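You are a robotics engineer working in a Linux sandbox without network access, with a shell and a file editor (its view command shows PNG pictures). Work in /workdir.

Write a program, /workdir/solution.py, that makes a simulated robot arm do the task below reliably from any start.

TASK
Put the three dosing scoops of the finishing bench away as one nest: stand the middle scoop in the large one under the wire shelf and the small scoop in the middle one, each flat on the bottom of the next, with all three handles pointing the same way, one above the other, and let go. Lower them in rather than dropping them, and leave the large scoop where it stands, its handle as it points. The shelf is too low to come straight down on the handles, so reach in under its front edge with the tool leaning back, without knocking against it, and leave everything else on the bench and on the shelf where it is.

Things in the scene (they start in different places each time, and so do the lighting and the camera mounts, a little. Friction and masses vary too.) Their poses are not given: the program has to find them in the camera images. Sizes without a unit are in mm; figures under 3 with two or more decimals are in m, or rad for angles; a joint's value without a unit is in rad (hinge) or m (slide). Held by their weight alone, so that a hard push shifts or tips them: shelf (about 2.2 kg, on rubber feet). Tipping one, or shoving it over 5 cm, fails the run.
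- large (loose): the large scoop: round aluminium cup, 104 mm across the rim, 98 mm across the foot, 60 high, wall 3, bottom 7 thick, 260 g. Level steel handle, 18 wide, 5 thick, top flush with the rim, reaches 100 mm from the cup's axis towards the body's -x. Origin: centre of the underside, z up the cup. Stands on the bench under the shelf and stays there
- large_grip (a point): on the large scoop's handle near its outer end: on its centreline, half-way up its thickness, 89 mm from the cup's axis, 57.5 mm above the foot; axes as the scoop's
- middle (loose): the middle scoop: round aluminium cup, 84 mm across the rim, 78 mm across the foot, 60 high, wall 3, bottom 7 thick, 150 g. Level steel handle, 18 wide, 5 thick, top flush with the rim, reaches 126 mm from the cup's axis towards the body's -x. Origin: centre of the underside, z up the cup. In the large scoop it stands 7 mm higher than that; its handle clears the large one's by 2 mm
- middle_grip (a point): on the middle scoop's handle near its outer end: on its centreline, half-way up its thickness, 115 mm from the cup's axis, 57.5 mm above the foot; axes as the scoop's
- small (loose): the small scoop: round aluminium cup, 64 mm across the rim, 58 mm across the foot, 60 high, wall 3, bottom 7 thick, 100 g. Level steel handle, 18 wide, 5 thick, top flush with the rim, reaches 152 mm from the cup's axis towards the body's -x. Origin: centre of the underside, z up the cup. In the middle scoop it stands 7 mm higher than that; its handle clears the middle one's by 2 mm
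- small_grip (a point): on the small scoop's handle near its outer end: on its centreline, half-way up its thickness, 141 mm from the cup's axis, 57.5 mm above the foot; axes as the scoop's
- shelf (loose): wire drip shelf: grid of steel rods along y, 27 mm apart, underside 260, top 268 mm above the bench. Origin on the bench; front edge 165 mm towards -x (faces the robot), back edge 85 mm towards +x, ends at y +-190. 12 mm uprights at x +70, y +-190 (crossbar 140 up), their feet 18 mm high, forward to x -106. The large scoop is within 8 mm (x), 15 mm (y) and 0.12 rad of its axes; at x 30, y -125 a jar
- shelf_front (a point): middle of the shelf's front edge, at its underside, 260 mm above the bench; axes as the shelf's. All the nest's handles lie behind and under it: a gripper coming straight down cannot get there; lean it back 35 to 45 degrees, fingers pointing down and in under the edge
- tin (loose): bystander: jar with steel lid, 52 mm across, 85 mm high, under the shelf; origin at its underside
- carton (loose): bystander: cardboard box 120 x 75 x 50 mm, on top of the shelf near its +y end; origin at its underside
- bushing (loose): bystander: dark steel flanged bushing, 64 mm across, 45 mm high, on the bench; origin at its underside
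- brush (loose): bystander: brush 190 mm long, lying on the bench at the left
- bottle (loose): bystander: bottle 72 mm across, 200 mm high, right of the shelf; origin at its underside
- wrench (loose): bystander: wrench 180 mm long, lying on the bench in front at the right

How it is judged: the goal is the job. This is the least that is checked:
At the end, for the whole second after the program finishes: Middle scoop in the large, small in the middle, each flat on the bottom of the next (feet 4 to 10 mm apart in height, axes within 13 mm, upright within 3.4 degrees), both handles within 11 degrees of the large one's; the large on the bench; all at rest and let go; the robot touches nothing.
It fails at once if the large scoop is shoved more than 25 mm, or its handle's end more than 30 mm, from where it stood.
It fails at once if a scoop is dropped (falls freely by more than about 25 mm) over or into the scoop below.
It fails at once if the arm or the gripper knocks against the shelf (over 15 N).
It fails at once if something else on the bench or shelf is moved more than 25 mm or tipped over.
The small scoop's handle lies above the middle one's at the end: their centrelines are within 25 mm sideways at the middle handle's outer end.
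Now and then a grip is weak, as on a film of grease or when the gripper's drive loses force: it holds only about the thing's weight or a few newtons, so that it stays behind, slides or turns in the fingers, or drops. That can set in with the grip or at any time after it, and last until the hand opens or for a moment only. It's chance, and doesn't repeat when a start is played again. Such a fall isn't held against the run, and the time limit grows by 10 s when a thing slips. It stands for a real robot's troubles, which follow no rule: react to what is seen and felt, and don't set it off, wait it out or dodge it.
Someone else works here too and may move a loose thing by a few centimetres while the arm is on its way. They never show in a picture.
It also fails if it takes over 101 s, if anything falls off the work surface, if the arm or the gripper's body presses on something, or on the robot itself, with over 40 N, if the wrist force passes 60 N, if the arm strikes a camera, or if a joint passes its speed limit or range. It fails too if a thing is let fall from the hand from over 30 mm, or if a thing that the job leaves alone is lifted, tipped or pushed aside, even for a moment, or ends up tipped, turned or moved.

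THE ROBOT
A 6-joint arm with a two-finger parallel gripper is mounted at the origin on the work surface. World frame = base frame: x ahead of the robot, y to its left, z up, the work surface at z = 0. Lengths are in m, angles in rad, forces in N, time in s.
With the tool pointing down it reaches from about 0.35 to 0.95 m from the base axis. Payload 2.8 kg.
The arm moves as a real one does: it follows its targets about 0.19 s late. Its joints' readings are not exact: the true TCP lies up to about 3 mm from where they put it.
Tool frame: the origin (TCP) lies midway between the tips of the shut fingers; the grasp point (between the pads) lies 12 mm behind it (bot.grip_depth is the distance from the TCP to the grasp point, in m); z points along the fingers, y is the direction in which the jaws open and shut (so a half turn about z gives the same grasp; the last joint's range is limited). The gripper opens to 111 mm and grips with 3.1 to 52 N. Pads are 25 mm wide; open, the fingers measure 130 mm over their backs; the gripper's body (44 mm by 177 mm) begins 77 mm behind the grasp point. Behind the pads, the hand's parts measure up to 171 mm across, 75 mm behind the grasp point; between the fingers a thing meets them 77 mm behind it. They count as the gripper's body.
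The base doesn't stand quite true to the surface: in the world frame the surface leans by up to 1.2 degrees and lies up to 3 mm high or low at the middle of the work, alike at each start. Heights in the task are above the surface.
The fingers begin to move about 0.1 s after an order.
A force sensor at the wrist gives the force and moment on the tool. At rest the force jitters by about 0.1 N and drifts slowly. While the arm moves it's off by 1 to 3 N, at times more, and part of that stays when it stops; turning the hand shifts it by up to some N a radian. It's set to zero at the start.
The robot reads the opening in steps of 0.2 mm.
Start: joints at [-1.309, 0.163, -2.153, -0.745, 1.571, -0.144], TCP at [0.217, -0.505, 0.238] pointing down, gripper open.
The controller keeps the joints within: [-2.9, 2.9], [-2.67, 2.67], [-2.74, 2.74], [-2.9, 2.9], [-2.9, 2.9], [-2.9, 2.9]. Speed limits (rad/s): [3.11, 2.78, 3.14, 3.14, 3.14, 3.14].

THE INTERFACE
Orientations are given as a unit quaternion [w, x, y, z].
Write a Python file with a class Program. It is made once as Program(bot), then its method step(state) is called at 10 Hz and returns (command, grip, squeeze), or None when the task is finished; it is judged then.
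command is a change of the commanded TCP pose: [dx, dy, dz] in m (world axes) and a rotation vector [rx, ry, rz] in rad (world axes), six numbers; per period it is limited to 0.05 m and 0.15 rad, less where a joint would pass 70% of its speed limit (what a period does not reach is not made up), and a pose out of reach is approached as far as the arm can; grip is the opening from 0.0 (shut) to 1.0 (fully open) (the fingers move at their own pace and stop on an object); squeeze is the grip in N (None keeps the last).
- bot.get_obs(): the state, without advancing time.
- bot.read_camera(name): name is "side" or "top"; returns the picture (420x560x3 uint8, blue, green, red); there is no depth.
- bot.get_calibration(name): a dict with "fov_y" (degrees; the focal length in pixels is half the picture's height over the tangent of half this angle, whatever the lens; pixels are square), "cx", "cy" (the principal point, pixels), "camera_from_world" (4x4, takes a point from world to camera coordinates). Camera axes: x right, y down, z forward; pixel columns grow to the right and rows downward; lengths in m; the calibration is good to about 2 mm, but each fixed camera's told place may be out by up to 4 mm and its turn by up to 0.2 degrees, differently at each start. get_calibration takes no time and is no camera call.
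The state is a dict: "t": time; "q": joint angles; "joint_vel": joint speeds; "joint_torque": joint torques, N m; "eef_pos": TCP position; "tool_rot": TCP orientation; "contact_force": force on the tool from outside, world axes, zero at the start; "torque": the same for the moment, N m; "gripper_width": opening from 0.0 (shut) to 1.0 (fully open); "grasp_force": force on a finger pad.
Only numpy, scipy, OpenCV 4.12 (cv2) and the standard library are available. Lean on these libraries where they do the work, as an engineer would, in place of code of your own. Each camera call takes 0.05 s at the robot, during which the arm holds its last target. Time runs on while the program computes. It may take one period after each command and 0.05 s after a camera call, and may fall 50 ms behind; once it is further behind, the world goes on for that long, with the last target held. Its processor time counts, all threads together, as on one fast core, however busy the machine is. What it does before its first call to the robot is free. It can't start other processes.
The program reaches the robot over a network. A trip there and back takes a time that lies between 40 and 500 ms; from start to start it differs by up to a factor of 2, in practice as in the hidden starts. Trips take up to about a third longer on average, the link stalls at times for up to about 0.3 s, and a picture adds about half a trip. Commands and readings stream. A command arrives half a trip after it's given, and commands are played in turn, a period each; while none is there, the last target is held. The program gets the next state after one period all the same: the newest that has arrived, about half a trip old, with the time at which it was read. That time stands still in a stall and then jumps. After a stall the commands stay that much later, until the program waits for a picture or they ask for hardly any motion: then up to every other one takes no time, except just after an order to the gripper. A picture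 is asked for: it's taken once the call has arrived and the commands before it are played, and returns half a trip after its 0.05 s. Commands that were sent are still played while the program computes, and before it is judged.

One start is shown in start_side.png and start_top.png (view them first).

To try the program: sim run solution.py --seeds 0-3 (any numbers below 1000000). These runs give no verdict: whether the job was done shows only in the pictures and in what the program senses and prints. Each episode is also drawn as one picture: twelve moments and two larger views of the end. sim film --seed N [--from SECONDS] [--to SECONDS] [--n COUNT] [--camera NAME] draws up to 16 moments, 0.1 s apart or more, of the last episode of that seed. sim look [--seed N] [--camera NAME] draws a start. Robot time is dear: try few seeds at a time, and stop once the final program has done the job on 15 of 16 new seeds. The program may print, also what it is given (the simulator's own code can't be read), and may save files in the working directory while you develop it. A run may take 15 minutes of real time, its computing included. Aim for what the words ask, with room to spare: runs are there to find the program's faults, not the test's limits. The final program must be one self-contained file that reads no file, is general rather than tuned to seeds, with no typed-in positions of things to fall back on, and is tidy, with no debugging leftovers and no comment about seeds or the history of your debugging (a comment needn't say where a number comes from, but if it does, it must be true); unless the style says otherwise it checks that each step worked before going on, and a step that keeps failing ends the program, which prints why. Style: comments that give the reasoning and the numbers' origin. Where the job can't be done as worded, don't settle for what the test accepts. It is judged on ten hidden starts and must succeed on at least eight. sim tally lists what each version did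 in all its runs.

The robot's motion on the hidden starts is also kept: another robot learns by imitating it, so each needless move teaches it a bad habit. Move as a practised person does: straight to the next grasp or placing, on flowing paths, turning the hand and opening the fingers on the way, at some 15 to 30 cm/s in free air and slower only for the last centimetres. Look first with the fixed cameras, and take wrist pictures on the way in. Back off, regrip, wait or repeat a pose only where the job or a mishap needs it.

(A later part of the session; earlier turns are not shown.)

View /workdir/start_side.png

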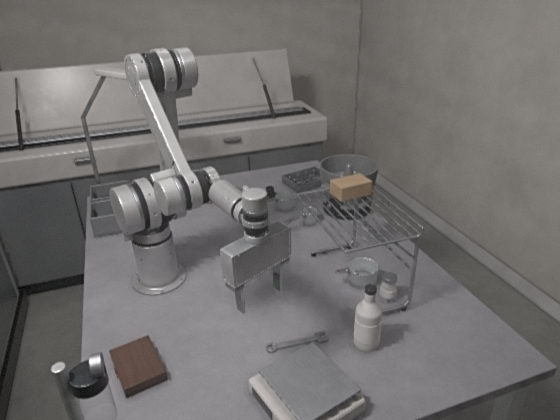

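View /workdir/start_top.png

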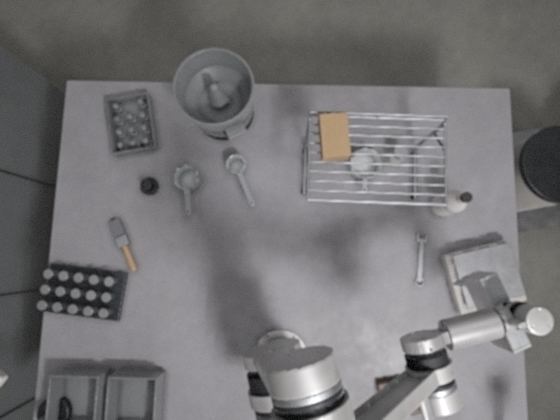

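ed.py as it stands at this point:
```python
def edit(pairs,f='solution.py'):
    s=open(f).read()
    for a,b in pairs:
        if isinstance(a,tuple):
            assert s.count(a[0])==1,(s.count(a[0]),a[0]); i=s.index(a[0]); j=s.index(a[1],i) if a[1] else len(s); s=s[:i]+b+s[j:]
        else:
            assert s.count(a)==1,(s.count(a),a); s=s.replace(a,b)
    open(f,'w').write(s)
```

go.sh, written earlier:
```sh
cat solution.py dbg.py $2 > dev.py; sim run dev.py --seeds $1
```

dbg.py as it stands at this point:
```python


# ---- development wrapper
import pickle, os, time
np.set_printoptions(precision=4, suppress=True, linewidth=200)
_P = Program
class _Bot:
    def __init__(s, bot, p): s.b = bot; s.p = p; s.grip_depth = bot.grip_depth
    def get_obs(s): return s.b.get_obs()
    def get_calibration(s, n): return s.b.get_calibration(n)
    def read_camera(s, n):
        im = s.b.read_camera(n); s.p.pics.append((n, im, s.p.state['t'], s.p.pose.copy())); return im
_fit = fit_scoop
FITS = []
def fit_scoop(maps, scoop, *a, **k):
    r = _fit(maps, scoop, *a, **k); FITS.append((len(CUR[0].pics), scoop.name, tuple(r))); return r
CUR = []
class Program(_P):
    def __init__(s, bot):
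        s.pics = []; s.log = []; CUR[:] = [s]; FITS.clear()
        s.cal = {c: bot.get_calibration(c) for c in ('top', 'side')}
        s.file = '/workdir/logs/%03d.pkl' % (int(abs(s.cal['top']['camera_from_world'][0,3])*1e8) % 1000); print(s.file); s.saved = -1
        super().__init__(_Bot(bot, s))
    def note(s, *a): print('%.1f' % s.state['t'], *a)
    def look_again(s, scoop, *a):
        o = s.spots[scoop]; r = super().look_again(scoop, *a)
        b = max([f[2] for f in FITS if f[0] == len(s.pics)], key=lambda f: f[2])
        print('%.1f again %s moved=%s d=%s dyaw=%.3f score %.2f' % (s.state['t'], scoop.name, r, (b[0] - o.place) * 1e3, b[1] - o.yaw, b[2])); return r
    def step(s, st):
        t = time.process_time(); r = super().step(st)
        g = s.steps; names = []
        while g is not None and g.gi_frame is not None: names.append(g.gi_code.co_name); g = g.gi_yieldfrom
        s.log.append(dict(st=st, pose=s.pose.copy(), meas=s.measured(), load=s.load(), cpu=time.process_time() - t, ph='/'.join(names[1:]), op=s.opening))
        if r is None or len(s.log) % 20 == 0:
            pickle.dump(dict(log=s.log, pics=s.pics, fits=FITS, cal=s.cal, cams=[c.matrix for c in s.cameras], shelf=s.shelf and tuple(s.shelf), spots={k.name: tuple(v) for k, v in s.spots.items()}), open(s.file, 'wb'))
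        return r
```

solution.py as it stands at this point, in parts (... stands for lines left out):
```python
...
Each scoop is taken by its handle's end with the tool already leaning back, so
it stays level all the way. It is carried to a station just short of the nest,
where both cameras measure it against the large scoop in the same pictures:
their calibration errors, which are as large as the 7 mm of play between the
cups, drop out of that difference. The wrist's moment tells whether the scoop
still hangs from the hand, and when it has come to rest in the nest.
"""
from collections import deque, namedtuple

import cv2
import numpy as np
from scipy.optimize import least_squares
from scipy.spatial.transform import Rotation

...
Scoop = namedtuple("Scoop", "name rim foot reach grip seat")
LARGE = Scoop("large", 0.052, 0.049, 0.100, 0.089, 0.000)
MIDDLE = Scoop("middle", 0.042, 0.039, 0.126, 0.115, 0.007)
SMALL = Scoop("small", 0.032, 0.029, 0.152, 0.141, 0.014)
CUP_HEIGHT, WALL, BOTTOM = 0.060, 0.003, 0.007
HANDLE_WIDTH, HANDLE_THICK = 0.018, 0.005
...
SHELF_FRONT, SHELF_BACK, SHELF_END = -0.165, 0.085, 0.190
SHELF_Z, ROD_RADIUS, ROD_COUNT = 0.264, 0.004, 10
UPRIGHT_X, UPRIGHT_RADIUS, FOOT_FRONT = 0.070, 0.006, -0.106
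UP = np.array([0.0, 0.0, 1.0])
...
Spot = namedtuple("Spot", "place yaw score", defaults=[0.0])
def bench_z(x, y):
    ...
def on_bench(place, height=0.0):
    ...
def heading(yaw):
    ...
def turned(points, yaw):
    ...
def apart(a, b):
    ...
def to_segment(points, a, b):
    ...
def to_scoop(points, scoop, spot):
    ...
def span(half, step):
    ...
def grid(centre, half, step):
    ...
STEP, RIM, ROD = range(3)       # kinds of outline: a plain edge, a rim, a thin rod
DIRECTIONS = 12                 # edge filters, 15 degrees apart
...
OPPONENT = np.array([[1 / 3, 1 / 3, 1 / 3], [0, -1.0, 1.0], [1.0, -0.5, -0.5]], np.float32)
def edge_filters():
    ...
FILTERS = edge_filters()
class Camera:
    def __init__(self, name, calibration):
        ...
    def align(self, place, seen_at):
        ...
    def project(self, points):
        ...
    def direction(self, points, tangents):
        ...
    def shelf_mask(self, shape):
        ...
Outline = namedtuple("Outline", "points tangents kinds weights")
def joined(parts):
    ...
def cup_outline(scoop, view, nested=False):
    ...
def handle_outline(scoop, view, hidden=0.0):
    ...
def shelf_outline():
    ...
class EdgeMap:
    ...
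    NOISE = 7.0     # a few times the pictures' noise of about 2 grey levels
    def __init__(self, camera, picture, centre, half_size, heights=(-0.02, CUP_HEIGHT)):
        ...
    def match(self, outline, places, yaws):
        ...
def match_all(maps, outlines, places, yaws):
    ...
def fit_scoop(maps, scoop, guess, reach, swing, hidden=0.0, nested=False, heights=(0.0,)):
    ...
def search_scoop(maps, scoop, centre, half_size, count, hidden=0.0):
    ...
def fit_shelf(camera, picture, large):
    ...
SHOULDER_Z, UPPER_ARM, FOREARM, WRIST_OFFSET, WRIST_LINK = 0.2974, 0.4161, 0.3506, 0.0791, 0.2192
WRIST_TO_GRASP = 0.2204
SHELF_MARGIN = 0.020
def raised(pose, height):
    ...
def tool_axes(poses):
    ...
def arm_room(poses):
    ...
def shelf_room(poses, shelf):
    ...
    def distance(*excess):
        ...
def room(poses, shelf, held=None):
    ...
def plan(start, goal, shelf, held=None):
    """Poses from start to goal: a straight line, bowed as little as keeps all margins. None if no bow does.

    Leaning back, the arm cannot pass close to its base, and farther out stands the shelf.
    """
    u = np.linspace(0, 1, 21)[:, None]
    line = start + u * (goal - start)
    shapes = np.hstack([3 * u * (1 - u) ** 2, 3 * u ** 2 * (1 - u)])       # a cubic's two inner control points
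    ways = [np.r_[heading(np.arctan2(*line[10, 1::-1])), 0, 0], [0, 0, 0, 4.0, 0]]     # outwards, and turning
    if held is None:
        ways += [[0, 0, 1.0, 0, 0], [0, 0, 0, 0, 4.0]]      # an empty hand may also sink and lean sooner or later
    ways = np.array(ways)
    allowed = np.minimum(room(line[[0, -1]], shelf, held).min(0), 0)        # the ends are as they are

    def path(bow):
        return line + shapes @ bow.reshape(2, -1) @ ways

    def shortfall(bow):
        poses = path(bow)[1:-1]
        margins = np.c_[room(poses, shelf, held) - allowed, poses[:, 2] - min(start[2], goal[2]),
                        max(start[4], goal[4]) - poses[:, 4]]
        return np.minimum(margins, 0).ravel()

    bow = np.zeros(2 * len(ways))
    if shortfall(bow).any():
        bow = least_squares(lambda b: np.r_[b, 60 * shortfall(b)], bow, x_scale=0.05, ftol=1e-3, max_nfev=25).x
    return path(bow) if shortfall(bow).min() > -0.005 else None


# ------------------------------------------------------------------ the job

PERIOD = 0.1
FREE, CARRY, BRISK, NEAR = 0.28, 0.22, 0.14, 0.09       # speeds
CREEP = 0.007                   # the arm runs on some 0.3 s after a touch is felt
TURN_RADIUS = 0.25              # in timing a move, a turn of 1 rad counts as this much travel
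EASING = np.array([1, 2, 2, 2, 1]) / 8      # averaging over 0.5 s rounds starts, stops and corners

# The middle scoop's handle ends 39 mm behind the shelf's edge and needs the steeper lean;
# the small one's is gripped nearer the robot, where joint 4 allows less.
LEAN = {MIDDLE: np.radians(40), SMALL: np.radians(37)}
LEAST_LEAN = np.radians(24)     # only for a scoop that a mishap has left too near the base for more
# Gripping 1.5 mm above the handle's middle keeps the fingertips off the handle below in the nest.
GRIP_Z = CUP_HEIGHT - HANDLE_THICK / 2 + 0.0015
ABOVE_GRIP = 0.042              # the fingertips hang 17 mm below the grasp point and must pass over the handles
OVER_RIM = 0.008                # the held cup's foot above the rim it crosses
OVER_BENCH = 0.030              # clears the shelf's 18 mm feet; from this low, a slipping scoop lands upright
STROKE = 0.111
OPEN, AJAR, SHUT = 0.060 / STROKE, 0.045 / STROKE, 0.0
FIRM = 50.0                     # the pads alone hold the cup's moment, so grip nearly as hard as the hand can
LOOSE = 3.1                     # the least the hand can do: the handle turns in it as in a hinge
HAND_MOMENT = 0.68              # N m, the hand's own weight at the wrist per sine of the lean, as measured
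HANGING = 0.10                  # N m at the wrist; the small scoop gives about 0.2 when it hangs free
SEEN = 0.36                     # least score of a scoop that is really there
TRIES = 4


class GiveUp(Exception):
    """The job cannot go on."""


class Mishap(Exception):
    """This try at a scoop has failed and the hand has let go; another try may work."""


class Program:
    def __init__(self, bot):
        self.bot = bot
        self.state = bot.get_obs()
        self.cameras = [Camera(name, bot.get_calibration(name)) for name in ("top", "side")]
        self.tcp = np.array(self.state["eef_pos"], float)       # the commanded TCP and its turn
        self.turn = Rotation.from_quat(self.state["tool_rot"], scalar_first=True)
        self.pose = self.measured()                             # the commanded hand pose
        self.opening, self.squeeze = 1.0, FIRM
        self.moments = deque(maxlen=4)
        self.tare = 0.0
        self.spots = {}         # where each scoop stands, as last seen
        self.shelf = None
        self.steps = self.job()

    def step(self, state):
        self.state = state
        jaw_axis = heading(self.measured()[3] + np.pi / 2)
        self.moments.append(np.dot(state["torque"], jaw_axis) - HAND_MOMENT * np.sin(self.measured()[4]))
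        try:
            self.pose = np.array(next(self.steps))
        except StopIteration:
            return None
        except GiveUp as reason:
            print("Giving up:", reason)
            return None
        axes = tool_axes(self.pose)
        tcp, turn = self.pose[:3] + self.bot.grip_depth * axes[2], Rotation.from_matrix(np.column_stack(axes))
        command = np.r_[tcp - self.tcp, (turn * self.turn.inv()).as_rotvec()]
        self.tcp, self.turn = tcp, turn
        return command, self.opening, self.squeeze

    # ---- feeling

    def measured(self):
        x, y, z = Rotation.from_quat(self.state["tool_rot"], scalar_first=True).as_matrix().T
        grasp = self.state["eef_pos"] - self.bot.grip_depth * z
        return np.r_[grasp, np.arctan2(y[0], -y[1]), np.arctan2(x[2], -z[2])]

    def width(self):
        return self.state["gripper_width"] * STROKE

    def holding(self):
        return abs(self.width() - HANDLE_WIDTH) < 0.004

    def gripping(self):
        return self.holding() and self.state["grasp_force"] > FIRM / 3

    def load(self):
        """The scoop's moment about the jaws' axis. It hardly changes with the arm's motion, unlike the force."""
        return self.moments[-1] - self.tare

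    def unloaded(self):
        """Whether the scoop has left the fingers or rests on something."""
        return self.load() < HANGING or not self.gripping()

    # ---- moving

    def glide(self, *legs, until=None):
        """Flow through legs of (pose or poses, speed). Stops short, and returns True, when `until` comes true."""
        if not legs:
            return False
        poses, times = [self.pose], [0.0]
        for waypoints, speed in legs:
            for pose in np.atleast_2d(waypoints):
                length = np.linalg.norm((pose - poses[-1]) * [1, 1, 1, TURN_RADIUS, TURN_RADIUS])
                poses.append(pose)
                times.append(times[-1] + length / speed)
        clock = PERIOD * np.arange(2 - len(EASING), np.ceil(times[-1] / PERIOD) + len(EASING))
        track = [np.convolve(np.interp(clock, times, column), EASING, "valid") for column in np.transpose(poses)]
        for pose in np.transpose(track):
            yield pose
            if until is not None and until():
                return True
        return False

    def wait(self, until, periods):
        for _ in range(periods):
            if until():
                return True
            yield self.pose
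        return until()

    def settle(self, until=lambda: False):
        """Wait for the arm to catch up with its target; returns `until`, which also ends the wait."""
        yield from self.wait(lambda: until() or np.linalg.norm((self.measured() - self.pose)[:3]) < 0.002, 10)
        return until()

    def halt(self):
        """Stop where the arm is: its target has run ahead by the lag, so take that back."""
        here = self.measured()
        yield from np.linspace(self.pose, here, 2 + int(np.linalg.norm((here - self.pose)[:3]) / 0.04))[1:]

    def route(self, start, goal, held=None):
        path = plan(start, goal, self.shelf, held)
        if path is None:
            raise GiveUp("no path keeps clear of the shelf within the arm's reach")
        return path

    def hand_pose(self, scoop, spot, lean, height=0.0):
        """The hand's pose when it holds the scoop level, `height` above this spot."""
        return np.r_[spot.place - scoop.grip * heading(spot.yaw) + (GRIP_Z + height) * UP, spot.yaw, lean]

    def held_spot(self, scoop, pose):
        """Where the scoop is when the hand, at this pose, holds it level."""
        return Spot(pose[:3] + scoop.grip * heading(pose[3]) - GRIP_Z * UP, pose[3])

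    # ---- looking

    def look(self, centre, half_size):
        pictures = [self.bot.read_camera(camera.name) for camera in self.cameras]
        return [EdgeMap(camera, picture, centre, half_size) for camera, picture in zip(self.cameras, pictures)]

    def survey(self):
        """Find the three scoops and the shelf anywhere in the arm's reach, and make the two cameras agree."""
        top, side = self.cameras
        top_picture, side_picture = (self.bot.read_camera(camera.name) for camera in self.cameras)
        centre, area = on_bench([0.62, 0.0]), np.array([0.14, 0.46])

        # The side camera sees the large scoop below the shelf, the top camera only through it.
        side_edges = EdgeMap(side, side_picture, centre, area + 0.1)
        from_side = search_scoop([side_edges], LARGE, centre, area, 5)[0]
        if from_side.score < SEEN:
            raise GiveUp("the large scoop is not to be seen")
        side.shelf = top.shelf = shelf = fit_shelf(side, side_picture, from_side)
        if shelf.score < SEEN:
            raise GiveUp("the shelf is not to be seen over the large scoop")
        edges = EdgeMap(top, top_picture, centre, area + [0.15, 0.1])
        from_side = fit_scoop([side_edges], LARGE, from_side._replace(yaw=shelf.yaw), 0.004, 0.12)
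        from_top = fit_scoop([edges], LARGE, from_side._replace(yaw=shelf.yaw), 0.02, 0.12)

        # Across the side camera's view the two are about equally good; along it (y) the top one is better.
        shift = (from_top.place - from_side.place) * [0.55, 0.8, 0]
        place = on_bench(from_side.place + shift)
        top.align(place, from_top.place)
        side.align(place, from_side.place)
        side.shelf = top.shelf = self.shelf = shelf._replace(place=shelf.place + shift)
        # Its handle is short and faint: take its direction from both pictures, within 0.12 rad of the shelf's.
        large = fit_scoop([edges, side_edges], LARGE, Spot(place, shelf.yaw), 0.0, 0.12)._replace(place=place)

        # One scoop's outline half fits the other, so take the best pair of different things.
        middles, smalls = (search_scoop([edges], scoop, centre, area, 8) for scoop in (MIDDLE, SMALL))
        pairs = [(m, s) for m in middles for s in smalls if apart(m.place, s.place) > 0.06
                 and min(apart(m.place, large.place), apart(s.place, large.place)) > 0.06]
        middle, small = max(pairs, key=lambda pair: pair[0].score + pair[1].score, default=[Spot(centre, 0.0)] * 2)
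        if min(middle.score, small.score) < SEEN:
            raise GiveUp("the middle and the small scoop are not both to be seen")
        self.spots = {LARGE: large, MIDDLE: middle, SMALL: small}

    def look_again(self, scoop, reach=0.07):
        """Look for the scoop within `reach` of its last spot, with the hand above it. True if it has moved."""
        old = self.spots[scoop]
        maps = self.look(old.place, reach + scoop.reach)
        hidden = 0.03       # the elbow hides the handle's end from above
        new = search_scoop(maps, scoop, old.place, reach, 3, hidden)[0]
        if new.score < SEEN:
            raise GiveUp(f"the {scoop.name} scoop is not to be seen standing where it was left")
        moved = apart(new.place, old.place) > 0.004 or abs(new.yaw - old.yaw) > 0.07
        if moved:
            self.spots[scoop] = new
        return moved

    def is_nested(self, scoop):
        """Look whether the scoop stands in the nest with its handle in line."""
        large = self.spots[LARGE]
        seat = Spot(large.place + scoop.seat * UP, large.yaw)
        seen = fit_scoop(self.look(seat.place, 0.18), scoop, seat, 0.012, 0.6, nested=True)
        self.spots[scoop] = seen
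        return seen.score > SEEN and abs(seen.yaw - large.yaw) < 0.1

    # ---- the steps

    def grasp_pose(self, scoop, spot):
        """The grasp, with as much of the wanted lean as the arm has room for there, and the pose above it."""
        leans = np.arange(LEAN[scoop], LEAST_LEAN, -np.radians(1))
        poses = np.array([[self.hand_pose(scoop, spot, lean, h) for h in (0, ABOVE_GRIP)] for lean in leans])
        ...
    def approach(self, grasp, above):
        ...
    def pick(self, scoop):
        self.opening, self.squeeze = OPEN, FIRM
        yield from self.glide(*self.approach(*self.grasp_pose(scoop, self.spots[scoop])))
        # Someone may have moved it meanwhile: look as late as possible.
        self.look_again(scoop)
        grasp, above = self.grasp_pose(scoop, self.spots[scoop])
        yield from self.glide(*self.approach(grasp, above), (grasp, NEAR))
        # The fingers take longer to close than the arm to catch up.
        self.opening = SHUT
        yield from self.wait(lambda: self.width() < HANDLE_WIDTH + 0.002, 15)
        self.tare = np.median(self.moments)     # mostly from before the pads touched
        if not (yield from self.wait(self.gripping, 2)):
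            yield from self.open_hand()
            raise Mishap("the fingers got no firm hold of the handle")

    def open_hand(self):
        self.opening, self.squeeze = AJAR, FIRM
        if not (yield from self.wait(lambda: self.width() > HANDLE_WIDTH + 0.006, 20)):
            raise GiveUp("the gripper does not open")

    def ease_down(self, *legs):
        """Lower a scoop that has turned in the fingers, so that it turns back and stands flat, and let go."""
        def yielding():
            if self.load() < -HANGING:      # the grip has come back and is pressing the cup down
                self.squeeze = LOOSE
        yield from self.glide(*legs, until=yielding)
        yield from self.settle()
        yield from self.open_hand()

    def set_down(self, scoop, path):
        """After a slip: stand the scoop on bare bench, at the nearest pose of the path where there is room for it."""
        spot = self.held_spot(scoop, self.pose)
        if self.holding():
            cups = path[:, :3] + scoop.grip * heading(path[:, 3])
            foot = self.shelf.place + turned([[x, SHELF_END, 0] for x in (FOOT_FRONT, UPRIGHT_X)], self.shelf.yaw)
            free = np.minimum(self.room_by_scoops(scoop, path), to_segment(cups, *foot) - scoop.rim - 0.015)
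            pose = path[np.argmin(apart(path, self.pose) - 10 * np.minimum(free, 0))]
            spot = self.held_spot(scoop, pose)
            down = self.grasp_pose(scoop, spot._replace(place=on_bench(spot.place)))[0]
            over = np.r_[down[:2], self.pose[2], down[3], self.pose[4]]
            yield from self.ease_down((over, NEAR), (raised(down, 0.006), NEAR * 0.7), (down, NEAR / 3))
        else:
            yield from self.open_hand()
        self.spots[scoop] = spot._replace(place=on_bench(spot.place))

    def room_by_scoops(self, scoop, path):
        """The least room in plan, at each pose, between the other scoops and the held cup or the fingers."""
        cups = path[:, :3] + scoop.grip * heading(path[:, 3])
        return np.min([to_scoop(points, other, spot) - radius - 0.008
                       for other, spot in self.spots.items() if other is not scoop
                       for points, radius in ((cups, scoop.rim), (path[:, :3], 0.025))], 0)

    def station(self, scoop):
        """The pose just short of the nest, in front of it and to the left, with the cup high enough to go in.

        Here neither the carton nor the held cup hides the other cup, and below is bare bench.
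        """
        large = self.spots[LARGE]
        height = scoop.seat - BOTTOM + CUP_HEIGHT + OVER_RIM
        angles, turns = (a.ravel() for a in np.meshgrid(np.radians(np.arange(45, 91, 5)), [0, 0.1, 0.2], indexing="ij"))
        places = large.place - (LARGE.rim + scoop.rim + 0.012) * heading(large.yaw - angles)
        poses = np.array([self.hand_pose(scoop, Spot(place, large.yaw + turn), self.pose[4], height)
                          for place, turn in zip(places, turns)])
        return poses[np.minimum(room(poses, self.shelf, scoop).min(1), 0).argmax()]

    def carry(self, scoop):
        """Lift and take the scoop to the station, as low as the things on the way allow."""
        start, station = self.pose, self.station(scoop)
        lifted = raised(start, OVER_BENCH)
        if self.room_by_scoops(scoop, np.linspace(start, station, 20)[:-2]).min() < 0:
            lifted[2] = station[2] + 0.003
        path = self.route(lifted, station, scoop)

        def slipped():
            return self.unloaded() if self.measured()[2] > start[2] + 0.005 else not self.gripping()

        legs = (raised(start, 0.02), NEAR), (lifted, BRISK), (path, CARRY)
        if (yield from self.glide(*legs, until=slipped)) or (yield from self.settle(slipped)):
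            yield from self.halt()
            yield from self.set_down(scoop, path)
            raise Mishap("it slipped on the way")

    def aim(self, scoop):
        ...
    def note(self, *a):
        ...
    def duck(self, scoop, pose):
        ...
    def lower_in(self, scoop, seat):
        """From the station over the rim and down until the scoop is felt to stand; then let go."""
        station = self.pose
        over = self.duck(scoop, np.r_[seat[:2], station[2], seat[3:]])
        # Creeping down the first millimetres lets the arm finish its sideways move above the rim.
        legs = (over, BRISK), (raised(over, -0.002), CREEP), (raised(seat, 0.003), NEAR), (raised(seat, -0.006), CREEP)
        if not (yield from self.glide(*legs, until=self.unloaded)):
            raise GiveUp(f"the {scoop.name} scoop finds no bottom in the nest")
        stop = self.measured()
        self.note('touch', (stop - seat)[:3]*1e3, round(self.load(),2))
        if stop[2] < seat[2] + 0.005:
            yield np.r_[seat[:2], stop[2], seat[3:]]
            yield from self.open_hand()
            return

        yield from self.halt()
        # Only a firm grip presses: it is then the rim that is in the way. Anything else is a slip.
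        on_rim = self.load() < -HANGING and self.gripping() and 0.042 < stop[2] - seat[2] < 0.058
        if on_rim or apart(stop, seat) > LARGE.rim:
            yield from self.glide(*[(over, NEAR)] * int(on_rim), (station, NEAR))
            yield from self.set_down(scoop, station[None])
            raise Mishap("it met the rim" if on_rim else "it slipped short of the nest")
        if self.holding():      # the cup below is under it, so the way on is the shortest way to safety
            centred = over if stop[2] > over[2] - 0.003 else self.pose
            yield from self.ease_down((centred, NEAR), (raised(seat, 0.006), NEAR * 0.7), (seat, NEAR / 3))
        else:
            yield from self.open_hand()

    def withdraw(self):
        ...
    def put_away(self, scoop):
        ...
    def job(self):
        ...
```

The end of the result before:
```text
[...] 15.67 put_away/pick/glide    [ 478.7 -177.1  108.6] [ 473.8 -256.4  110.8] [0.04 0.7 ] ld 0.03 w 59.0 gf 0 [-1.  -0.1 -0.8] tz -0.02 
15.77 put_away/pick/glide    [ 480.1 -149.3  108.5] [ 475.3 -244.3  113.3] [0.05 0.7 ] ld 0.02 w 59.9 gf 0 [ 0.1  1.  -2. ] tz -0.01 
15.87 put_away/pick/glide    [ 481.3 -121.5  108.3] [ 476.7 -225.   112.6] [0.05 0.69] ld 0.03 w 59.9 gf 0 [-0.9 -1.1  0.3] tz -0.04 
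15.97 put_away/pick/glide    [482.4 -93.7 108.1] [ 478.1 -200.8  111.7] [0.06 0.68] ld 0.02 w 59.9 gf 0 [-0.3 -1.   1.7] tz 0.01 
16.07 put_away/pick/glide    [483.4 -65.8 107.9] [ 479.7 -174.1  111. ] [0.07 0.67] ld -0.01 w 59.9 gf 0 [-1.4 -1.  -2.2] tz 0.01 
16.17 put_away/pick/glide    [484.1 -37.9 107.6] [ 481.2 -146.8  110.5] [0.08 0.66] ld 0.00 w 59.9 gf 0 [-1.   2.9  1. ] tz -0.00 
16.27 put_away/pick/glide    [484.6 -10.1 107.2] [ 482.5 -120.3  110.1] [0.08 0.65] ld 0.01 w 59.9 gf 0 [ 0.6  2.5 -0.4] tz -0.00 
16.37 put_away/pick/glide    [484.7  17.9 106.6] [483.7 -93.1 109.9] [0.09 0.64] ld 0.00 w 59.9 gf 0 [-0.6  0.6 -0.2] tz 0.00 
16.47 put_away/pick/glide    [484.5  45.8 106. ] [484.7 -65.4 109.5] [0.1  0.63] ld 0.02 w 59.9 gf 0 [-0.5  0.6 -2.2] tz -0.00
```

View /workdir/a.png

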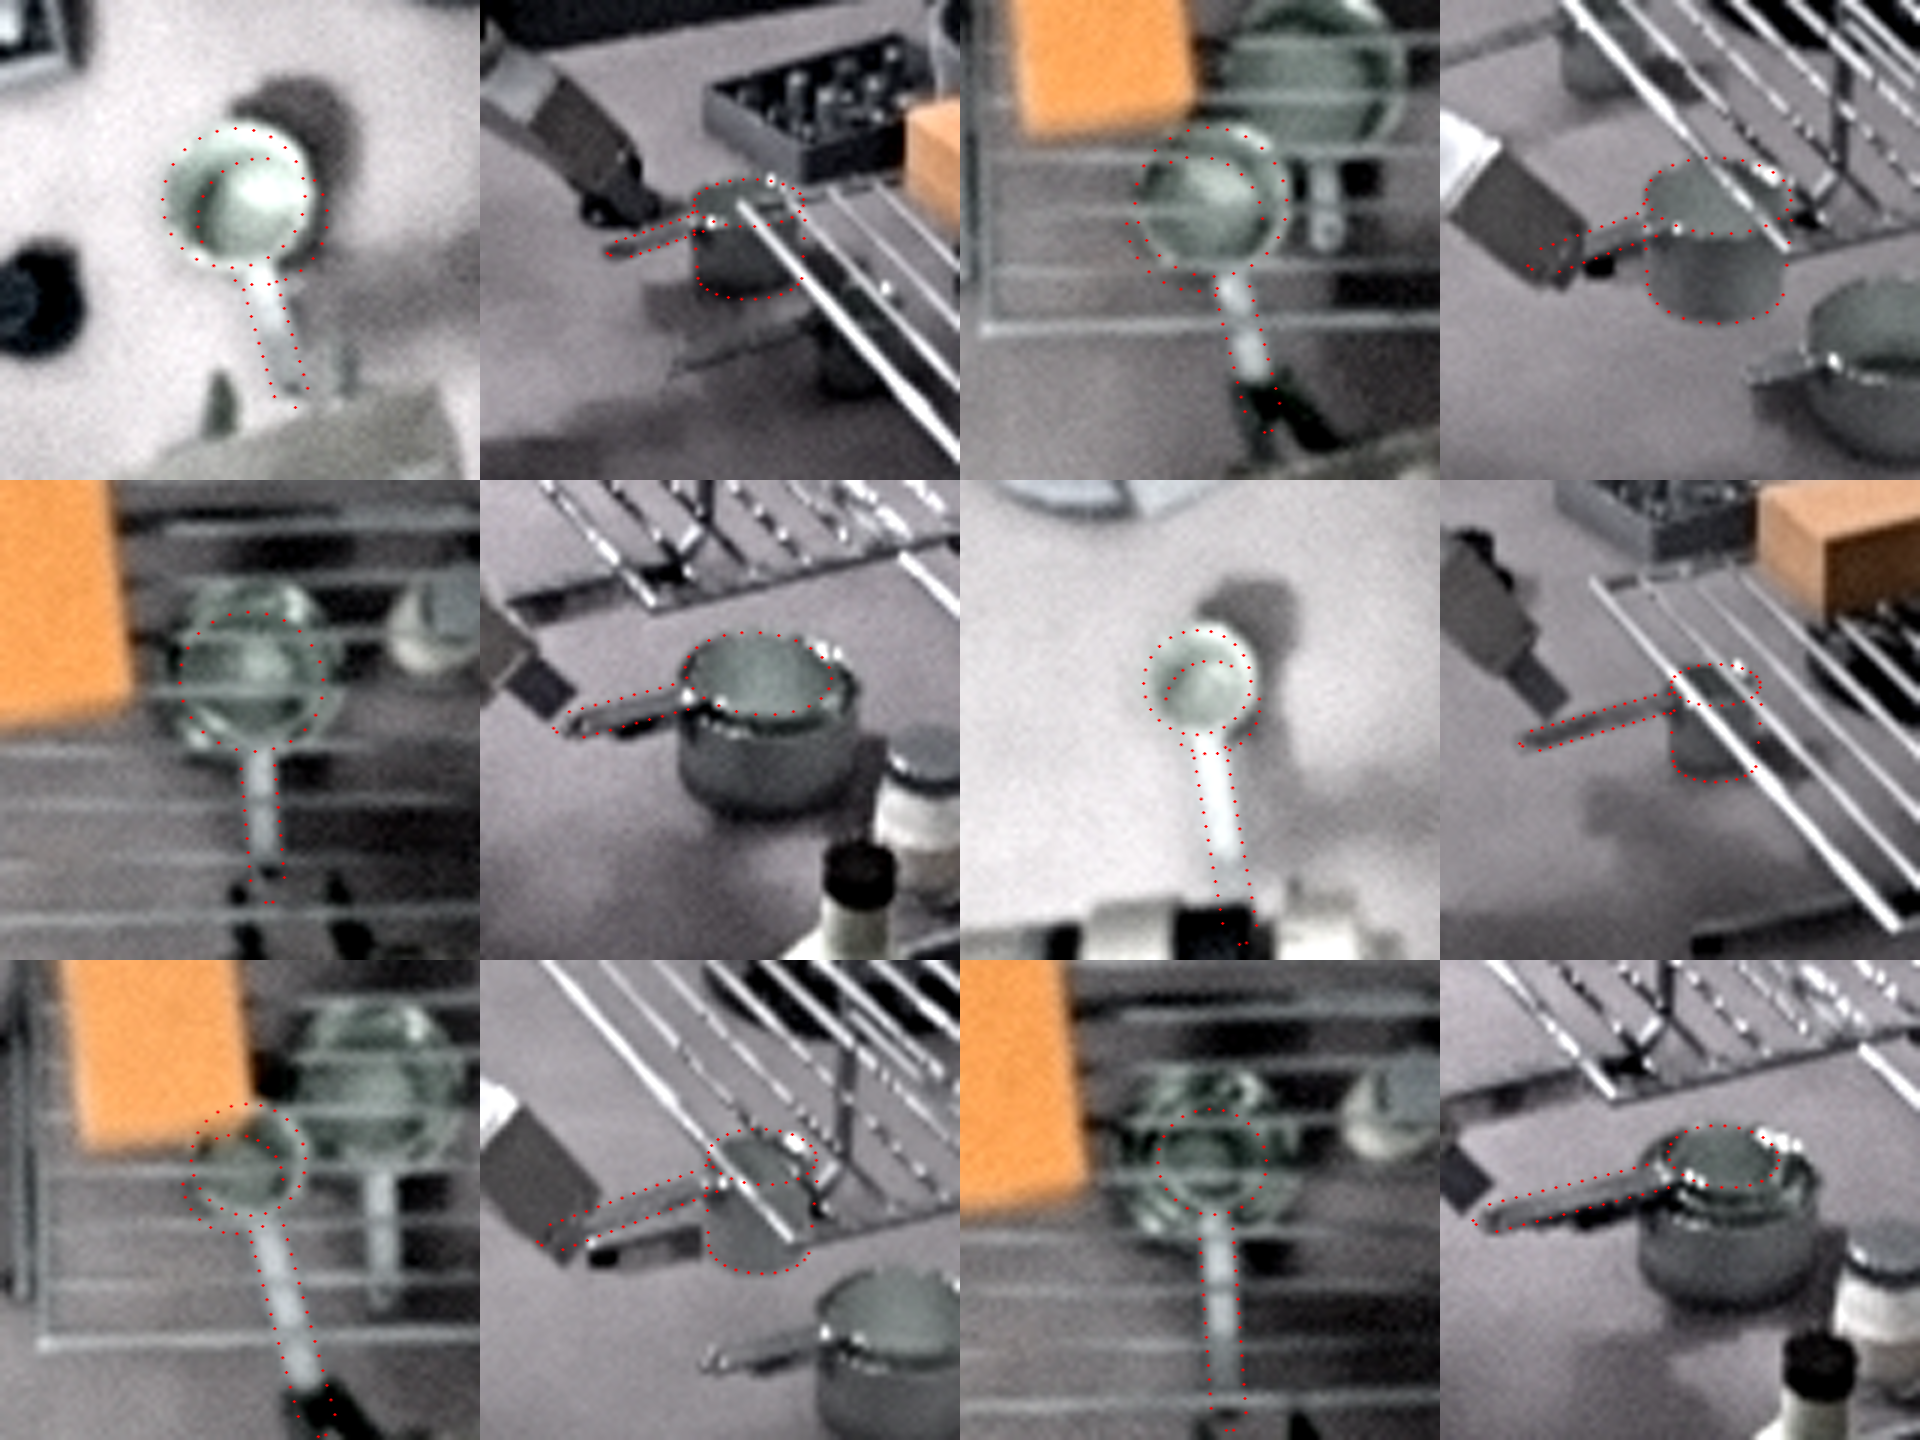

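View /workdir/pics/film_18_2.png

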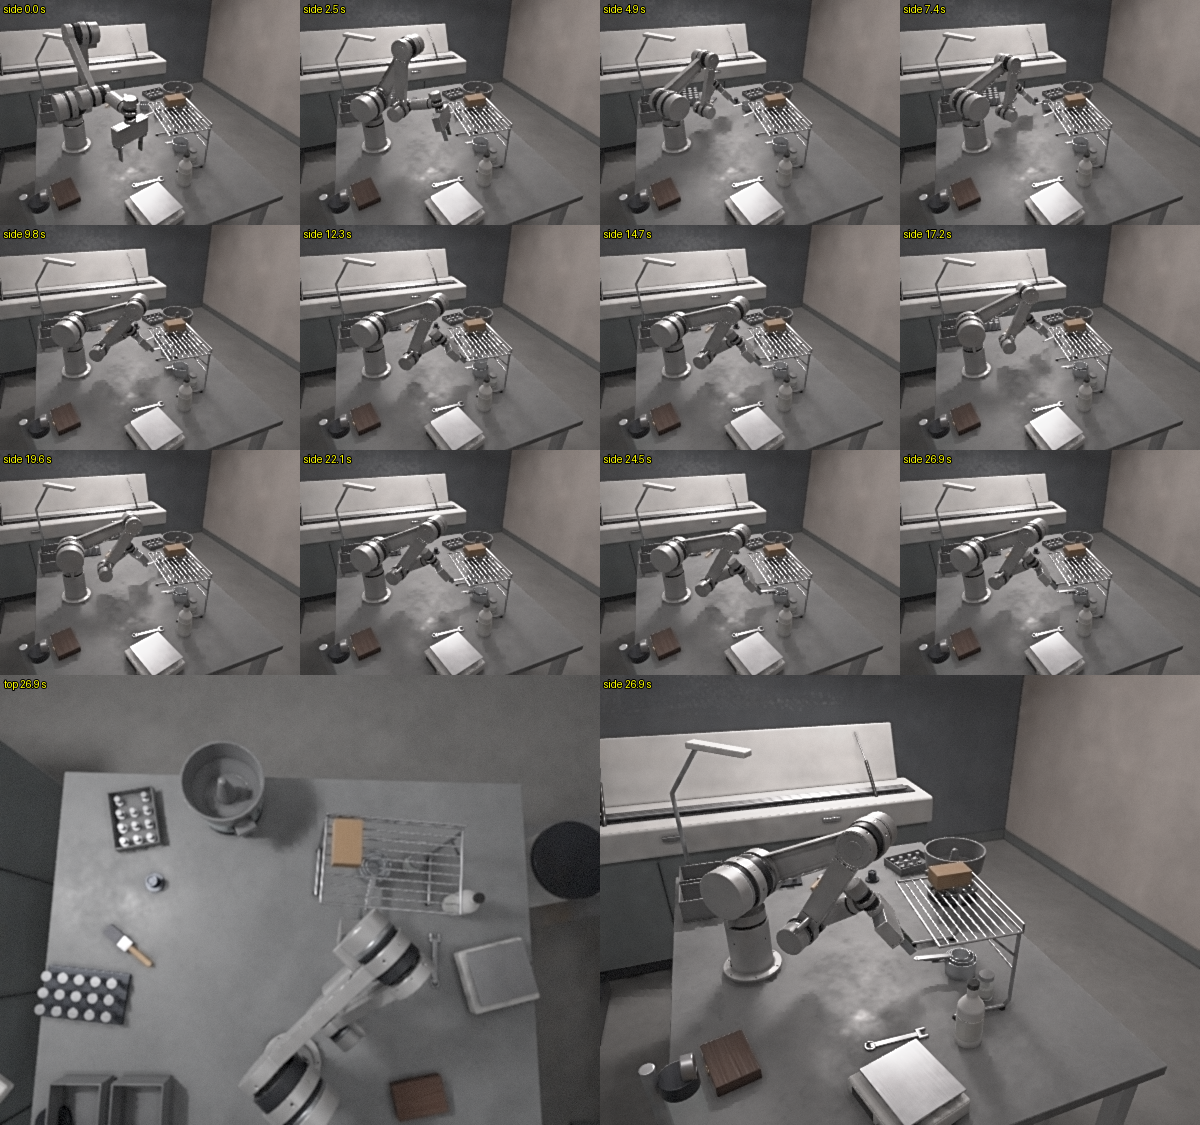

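```bash
cd /workdir; python3 - <<'E'
from ed import edit
edit([
("from collections import deque, namedtuple","from collections import Counter, deque, namedtuple"),
('''    """This try at a scoop has failed and the hand has let go; another try may work."""
''','''    """A try at this scoop has failed and the hand is empty; another try may work."""

    def __init__(self, scoop, what):
        super().__init__(f"the {scoop.name} scoop {what}")
        self.scoop = scoop
'''),
("OVER_RIM = 0.008                # the held cup's foot above the rim it crosses\n",
 "SAG = 0.0025                    # the held cup hangs this much below level, as measured\nOVER_RIM = 0.008 + SAG          # the held cup's foot above the rim it crosses\n"),
(("    def look(self","    def survey("),
'''    def pictures(self):
        return [self.bot.read_camera(camera.name) for camera in self.cameras]

    def edge_maps(self, pictures, centre, half_size):
        return [EdgeMap(camera, picture, centre, half_size) for camera, picture in zip(self.cameras, pictures)]

'''),
("(self.bot.read_camera(camera.name) for camera in self.cameras)","self.pictures()"),
(("    def look_again(","    # ---- the steps"),
'''    def in_large(self, scoop):
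        return apart(self.spots[scoop].place, self.spots[LARGE].place) < LARGE.rim - scoop.rim + 0.006

    def follow(self, scoop, pictures):
        """Look for a scoop on the bench near its last spot, with the hand above it."""
        old = self.spots[scoop]
        # Someone may move it a few centimetres; if it was not seen there but fell, it may be farther off.
        reach = 0.06 if old.score else 0.12
        maps = self.edge_maps(pictures, old.place, reach + scoop.reach)
        fits = search_scoop(maps, scoop, old.place, reach, 3 if old.score else 8, hidden=0.03)     # by the elbow
        fits = [fit for fit in fits if fit.score > SEEN and all(
            apart(fit.place, spot.place) > scoop.rim + other.foot - 0.01
            for other, spot in self.spots.items() if other is not scoop)]
        if not fits:
            raise GiveUp(f"the {scoop.name} scoop is not to be seen standing on the bench")
        new = fits[0]
        self.note('again', scoop.name, (new.place - old.place)*1e3, round(new.yaw-old.yaw,3), [round(float(f.score),2) for f in fits])
        # The earlier view was the clearer one: keep it unless the scoop has moved.
        if not old.score or apart(new.place, old.place) > 0.004 or abs(new.yaw - old.yaw) > 0.07:
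            self.spots[scoop] = new

    def follow_large(self, maps):
        """Take note if the large scoop has been moved: its outline then fits clearly better elsewhere."""
        old = self.spots[LARGE]
        new = fit_scoop(maps, LARGE, old, 0.044, 0.3)
        self.note('large', (new.place - old.place)*1e3, round(new.yaw-old.yaw,3), round(new.score,2), round(fit_scoop(maps, LARGE, old, 0.0, 0.0).score,2))
        if new.score > max(SEEN, fit_scoop(maps, LARGE, old, 0.0, 0.0).score + 0.08):
            if self.in_large(MIDDLE):
                self.spots[MIDDLE] = self.spots[MIDDLE]._replace(place=self.spots[MIDDLE].place + new.place - old.place)
            self.spots[LARGE] = new

    def check_nested(self, scoop, pictures):
        """See that the scoop stands at its height in the nest, with its handle in line."""
        maps = self.edge_maps(pictures, self.spots[LARGE].place, 0.19)
        self.follow_large(maps)
        large = self.spots[LARGE]
        seat = Spot(large.place + scoop.seat * UP, large.yaw)
        seen = fit_scoop(maps, scoop, seat, 0.012, 0.7, hidden=0.015, nested=True)
        self.note('nested', scoop.name, (seen.place - seat.place)*1e3, round(seen.yaw-seat.yaw,3), round(seen.score,2))
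        if seen.score < SEEN:
            self.spots[scoop] = Spot(on_bench(self.held_spot(scoop, self.station(scoop)).place), large.yaw)
            raise Mishap(scoop, "is not in the nest")
        self.spots[scoop] = seen
        if abs(seen.yaw - large.yaw) > ALIGNED:
            raise Mishap(scoop, "has its handle out of line")

'''),
("TRIES = 4","ALIGNED = 0.10                  # rad between handles; the cameras judge this to about 0.03\nTRIES = 4"),
("        self.look_again(scoop)\n",
'''        pictures = self.pictures()
        if not self.in_large(scoop):
            if scoop is SMALL:
                self.check_nested(MIDDLE, pictures)
            self.follow(scoop, pictures)
'''),
('Mishap("the fingers got no firm hold of the handle")','Mishap(scoop, "gave no firm grip")'),
('Mishap("it slipped on the way")','Mishap(scoop, "slipped on the way")'),
('Mishap("it met the rim" if on_rim else "it slipped short of the nest")','Mishap(scoop, "met the rim" if on_rim else "slipped short of the nest")'),
("            lifted[2] = station[2] + 0.003\n","            lifted = self.duck(scoop, raised(start, station[2] - start[2]))\n"),
(("        large = self.spots[LARGE]\n        expected =","    def note("),
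'''        held = self.held_spot(scoop, self.pose)
        held = held._replace(place=held.place - SAG * UP)
        maps = self.edge_maps(self.pictures(), (held.place + self.spots[LARGE].place) / 2, 0.17)
        self.follow_large(maps)
        seen = fit_scoop(maps, scoop, held, 0.014, 0.06, hidden=0.04)
        # A slip too brief to be felt would leave the cup hanging too low to cross the rim.
        low = fit_scoop(maps, scoop, held, 0.010, 0.12, hidden=0.04, heights=np.arange(-0.030, -0.007, 0.003))
        self.note('held', scoop.name, (seen.place - held.place)*1e3, round(seen.yaw-held.yaw,3), round(seen.score,2), 'low', round(low.score,2))
        yield self.pose         # a fresh reading, after the time the pictures took
        if self.unloaded() or low.score > seen.score + 0.05:
            yield from self.set_down(scoop, self.pose[None])
            raise Mishap(scoop, "slipped at the station")

        large = self.spots[LARGE]
        place = large.place - (seen.place - held.place) * [1, 1, 0] * (seen.score > SEEN)
        if scoop is SMALL:      # follow the middle scoop as far as it stands off centre beyond the cameras' doubt
            offset = (self.spots[MIDDLE].place - large.place) * [1, 1, 0]
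            place = place + offset * (1 - 0.003 / max(np.linalg.norm(offset), 0.003))
        return self.hand_pose(scoop, Spot(place, large.yaw), self.pose[4], scoop.seat)

'''),
('''        """From the station over the rim and down until the scoop is felt to stand; then let go."""''',
'''        """From the station over the rim and down until the scoop stands; then let go. True if all felt right."""'''),
("        stop = self.measured()\n","        stop = self.measured()\n        self.spots[scoop] = self.held_spot(scoop, seat)\n"),
("            yield from self.open_hand()\n            return\n","            yield from self.open_hand()\n            return True\n"),
(("        else:\n            yield from self.open_hand()\n\n    def withdraw",None),
'''        else:
            yield from self.open_hand()
        return False

    def withdraw(self):
        """Back out along the fingers, from under the shelf's edge."""
        yield from self.glide((self.pose - np.r_[0.055 * tool_axes(self.pose)[2], 0, 0], BRISK))

    def job(self):
        self.survey()
        scoop, failures = MIDDLE, Counter()
        while True:
            try:
                yield from self.pick(scoop)
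                yield from self.carry(scoop)
                seat = yield from self.aim(scoop)
                felt_right = yield from self.lower_in(scoop, seat)
                # If the middle scoop felt right, the pictures before the next grasp serve to confirm it.
                if scoop is SMALL or not felt_right:
                    yield from self.withdraw()
                    self.check_nested(scoop, self.pictures())
                if scoop is SMALL:
                    print("The scoops are nested.")
                    return
                scoop = SMALL
            except Mishap as mishap:
                scoop = mishap.scoop
                failures[scoop] += 1
                if failures[scoop] == TRIES:
                    raise GiveUp(f"{mishap}, on its try number {TRIES}")
                print(f"Trying again: {mishap}.")
'''),
])
edit([(("    def look_again","    def step"),"")],'dbg.py')
E
bash go.sh 3-8 | grep -v drawn
cat > st.py <<'E'
import pickle,sys,numpy as np
for n in sys.argv[1:]:
    d=pickle.load(open('logs/%03d.pkl'%int(n),'rb'));L=d['log'];seg=[];cur=[]
    for l in L:
        if ('carry' in l['ph'] or 'lower_in' in l['ph'] or 'aim' in l['ph']) and l['meas'][2]>.08 and l['st']['grasp_force']>5: cur.append(l['load'])
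        elif cur: seg.append('%.2f/%.2f'%(np.median(cur),min(cur)));cur=[]
    Q=np.array([l['st']['q'] for l in L]);print(n,seg,'qmin',Q.min(0)[2:4].round(3),'cpu',max(l['cpu'] for l in L[1:]).__round__(2),'leans',{round(np.degrees(l['pose'][4])) for l in L if 'pick/wait' in l['ph']})
E
python3 st.py $(ls logs | cut -c1-3)
```

```text
seed 3: ran (27.05 s, 0.23 s of it while the program computed)
  peaks (forces smoothed over 0.04 s; joint_speed as a share of its limit): {'wrist_N': 2.27, 'joint_speed': 0.39}; upsets: ['middle was moved 25 mm at 3.6 s']
  printed:
    /workdir/logs/488.pkl
    4.5 again middle [-12.5     20.5     -0.1037] 0.005 [0.73]
    10.5 large [-0.5    -0.5    -0.0108] 0.015 0.73 0.73
    10.5 held middle [-0.5    -3.5    -0.0257] -0.082 0.64 low 0.64
    13.6 touch [ 0.2183 -0.6326  2.0313] 0.08
    16.3 large [-0.5     0.     -0.0082] -0.15 0.66 0.64
    16.3 nested middle [1.5    4.5    0.0473] 0.015 0.82
    16.3 again small [ 0.    -1.    -0.005] -0.015 [0.8, 0.39]
    21.1 large [-1.      0.     -0.0165] 0.06 0.65 0.63
    21.1 held small [ 0.     -2.5    -0.0125] -0.045 0.6 low 0.54
    24.0 touch [ 0.2259 -0.6269  2.0409] 0.06
    25.3 large [-0.5     0.     -0.0082] 0.023 0.69 0.69
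    25.3 nested small [0.     2.5    0.0125] -0.015 0.74
    The scoops are nested.
seed 4: ran (17.82 s, 0.23 s of it while the program computed)
  peaks (forces smoothed over 0.04 s; joint_speed as a share of its limit): {'wrist_N': 1.78, 'joint_speed': 0.28}
  printed:
    /workdir/logs/639.pkl
    4.5 again middle [-4.    -2.    -0.076] 0.035 [0.49]
    10.0 large [ 1.5    -1.      0.0198] -0.27 0.64 0.64
    10.0 held middle [-7.5    -8.     -0.1638] -0.09 0.37 low 0.36
    13.6 touch [ 0.0879 -0.4563 -4.1478] 0.06
    16.2 large [10.   25.    0.29] 0.225 0.41 0.31
    16.2 nested middle [ -5.     -14.      -0.1525] -0.045 0.46
    Giving up: the small scoop is not to be seen standing on the bench
seed 5: ran (26.05 s, 0.21 s of it while the program computed)
  peaks (forces smoothed over 0.04 s; joint_speed as a share of its limit): {'wrist_N': 2.98, 'joint_speed': 0.31}
  printed:
    /workdir/logs/242.pkl
    3.9 again middle [-1.      0.     -0.0165] 0.017 [0.58]
    8.4 large [1.    0.5   0.019] -0.015 0.6 0.6
    8.4 held middle [-0.5     0.5    -0.0057] -0.007 0.55 low 0.41
    11.6 touch [ 0.2013 -0.6338  0.2657] -0.08
    14.7 large [-0.5     0.5    -0.0057] -0.045 0.6 0.6
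    14.7 nested middle [-2.      0.5    -0.0305] 0.045 0.59
    14.7 again small [-2.     -0.5    -0.0355] -0.01 [0.65]
    20.0 large [-0.5     0.5    -0.0057] -0.045 0.59 0.59
    20.0 held small [0.     0.5    0.0025] -0.008 0.5 low 0.42
    23.1 touch [ 0.2552 -0.5072  0.2422] 0.04
    24.3 large [-0.5    -0.5    -0.0108] 0.015 0.59 0.59
    24.3 nested small [-3.      2.     -0.0395] 0.023 0.57
    The scoops are nested.
seed 6: ran (26.13 s, 0.23 s of it while the program computed)
  peaks (forces smoothed over 0.04 s; joint_speed as a share of its limit): {'wrist_N': 1.83, 'joint_speed': 0.3}
  printed:
    /workdir/logs/017.pkl
    4.0 again middle [ 0.     -2.5    -0.0125] -0.035 [0.55]
    8.6 large [-1.     0.5   -0.014] 0.008 0.4 0.4
    8.6 held middle [2.    1.    0.038] -0.008 0.46 low 0.39
    11.5 touch [ 0.1622 -0.3894  2.4894] 0.07
    14.7 large [0.5    0.     0.0083] 0.03 0.62 0.62
    14.7 nested middle [1.5    0.5    0.0273] 0.038 0.68
    14.7 again small [ 1.     -2.      0.0065] -0.038 [0.57]
    20.1 large [-0.5     0.5    -0.0057] -0.195 0.47 0.47
    20.1 held small [ 6.     -3.5     0.0815] -0.038 0.51 low 0.43
    23.0 touch [ 0.0112 -0.3607  3.193 ] 0.1
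    24.3 large [0. 0. 0.] 0.0 0.57 0.57
    24.3 nested small [-1.5     2.     -0.0148] -0.015 0.59
    The scoops are nested.
seed 7: stopped at 9.12 s: the program stopped with an error, or used up its computing time (9.12 s, 0.28 s of it while the program computed)
  peaks (forces smoothed over 0.04 s; joint_speed as a share of its limit): {'wrist_N': 1.74, 'joint_speed': 0.36}
  printed:
    Traceback (most recent call last):
      File "/workdir/dev.py", line 880, in step
        while g is not None and g.gi_frame is not None: names.append(g.gi_code.co_name); g = g.gi_yieldfrom
                                ^^^^^^^^^^
    AttributeError: 'iterator' object has no attribute 'gi_frame'
    /workdir/logs/391.pkl
    4.1 again middle [-1.    -0.5   -0.019] 0.022 [0.61]
    8.5 large [0. 0. 0.] -0.015 0.78 0.78
    8.5 held middle [-4.    -2.    -0.076] -0.022 0.49 low 0.45
    9.1 touch [-78.6179  46.7654  64.2773] -0.0
seed 8: ran (26.77 s, 0.17 s of it while the program computed)
  peaks (forces smoothed over 0.04 s; joint_speed as a share of its limit): {'wrist_N': 1.8, 'joint_speed': 0.39}; upsets: ['middle was moved 16 mm at 4.4 s']
  printed:
    /workdir/logs/549.pkl
    4.5 again middle [ 9.     11.      0.2035] -0.028 [0.63]
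    10.4 large [0. 0. 0.] 0.0 0.65 0.65
    10.4 held middle [ 0.5    -3.     -0.0067] -0.03 0.54 low 0.5
    13.4 touch [ 0.1763 -0.4908  2.3859] 0.1
    16.0 large [-1.5     0.5    -0.0222] 0.015 0.56 0.56
    16.0 nested middle [0.5    1.5    0.0158] 0.015 0.64
    16.0 again small [0. 0. 0.] 0.0 [0.59]
    20.8 large [-1.5    -1.     -0.0297] -0.008 0.53 0.53
    20.8 held small [0. 0. 0.] 0.022 0.41 low 0.41
    23.6 touch [ 0.1804 -0.4786  2.5612] 0.08
    24.9 large [-1.     0.5   -0.014] -0.188 0.5 0.49
    24.9 nested small [ 2.5    -1.5     0.0338] 0.015 0.66
    The scoops are nested.
6 run
000 [] qmin [-2.698 -2.781] cpu 0.07 leans {40}
001 ['0.33/0.24', '0.28/0.24'] qmin [-2.699 -2.878] cpu 0.13 leans {40, 36}
017 ['0.33/0.29', '0.22/0.14'] qmin [-2.7   -2.871] cpu 0.13 leans {36, 37}
242 ['0.39/0.31', '0.26/0.18'] qmin [-2.7   -2.859] cpu 0.13 leans {40, 37}
391 [] qmin [-2.697 -2.733] cpu 0.05 leans {40}
488 ['0.41/0.31', '0.22/0.19'] qmin [-2.698 -2.878] cpu 0.14 leans {40, 37}
549 ['0.30/0.22', '0.28/0.23'] qmin [-2.701 -2.866] cpu 0.11 leans {40, 34}
639 ['0.33/0.27'] qmin [-2.694 -2.855] cpu 0.09 leans {40}
```

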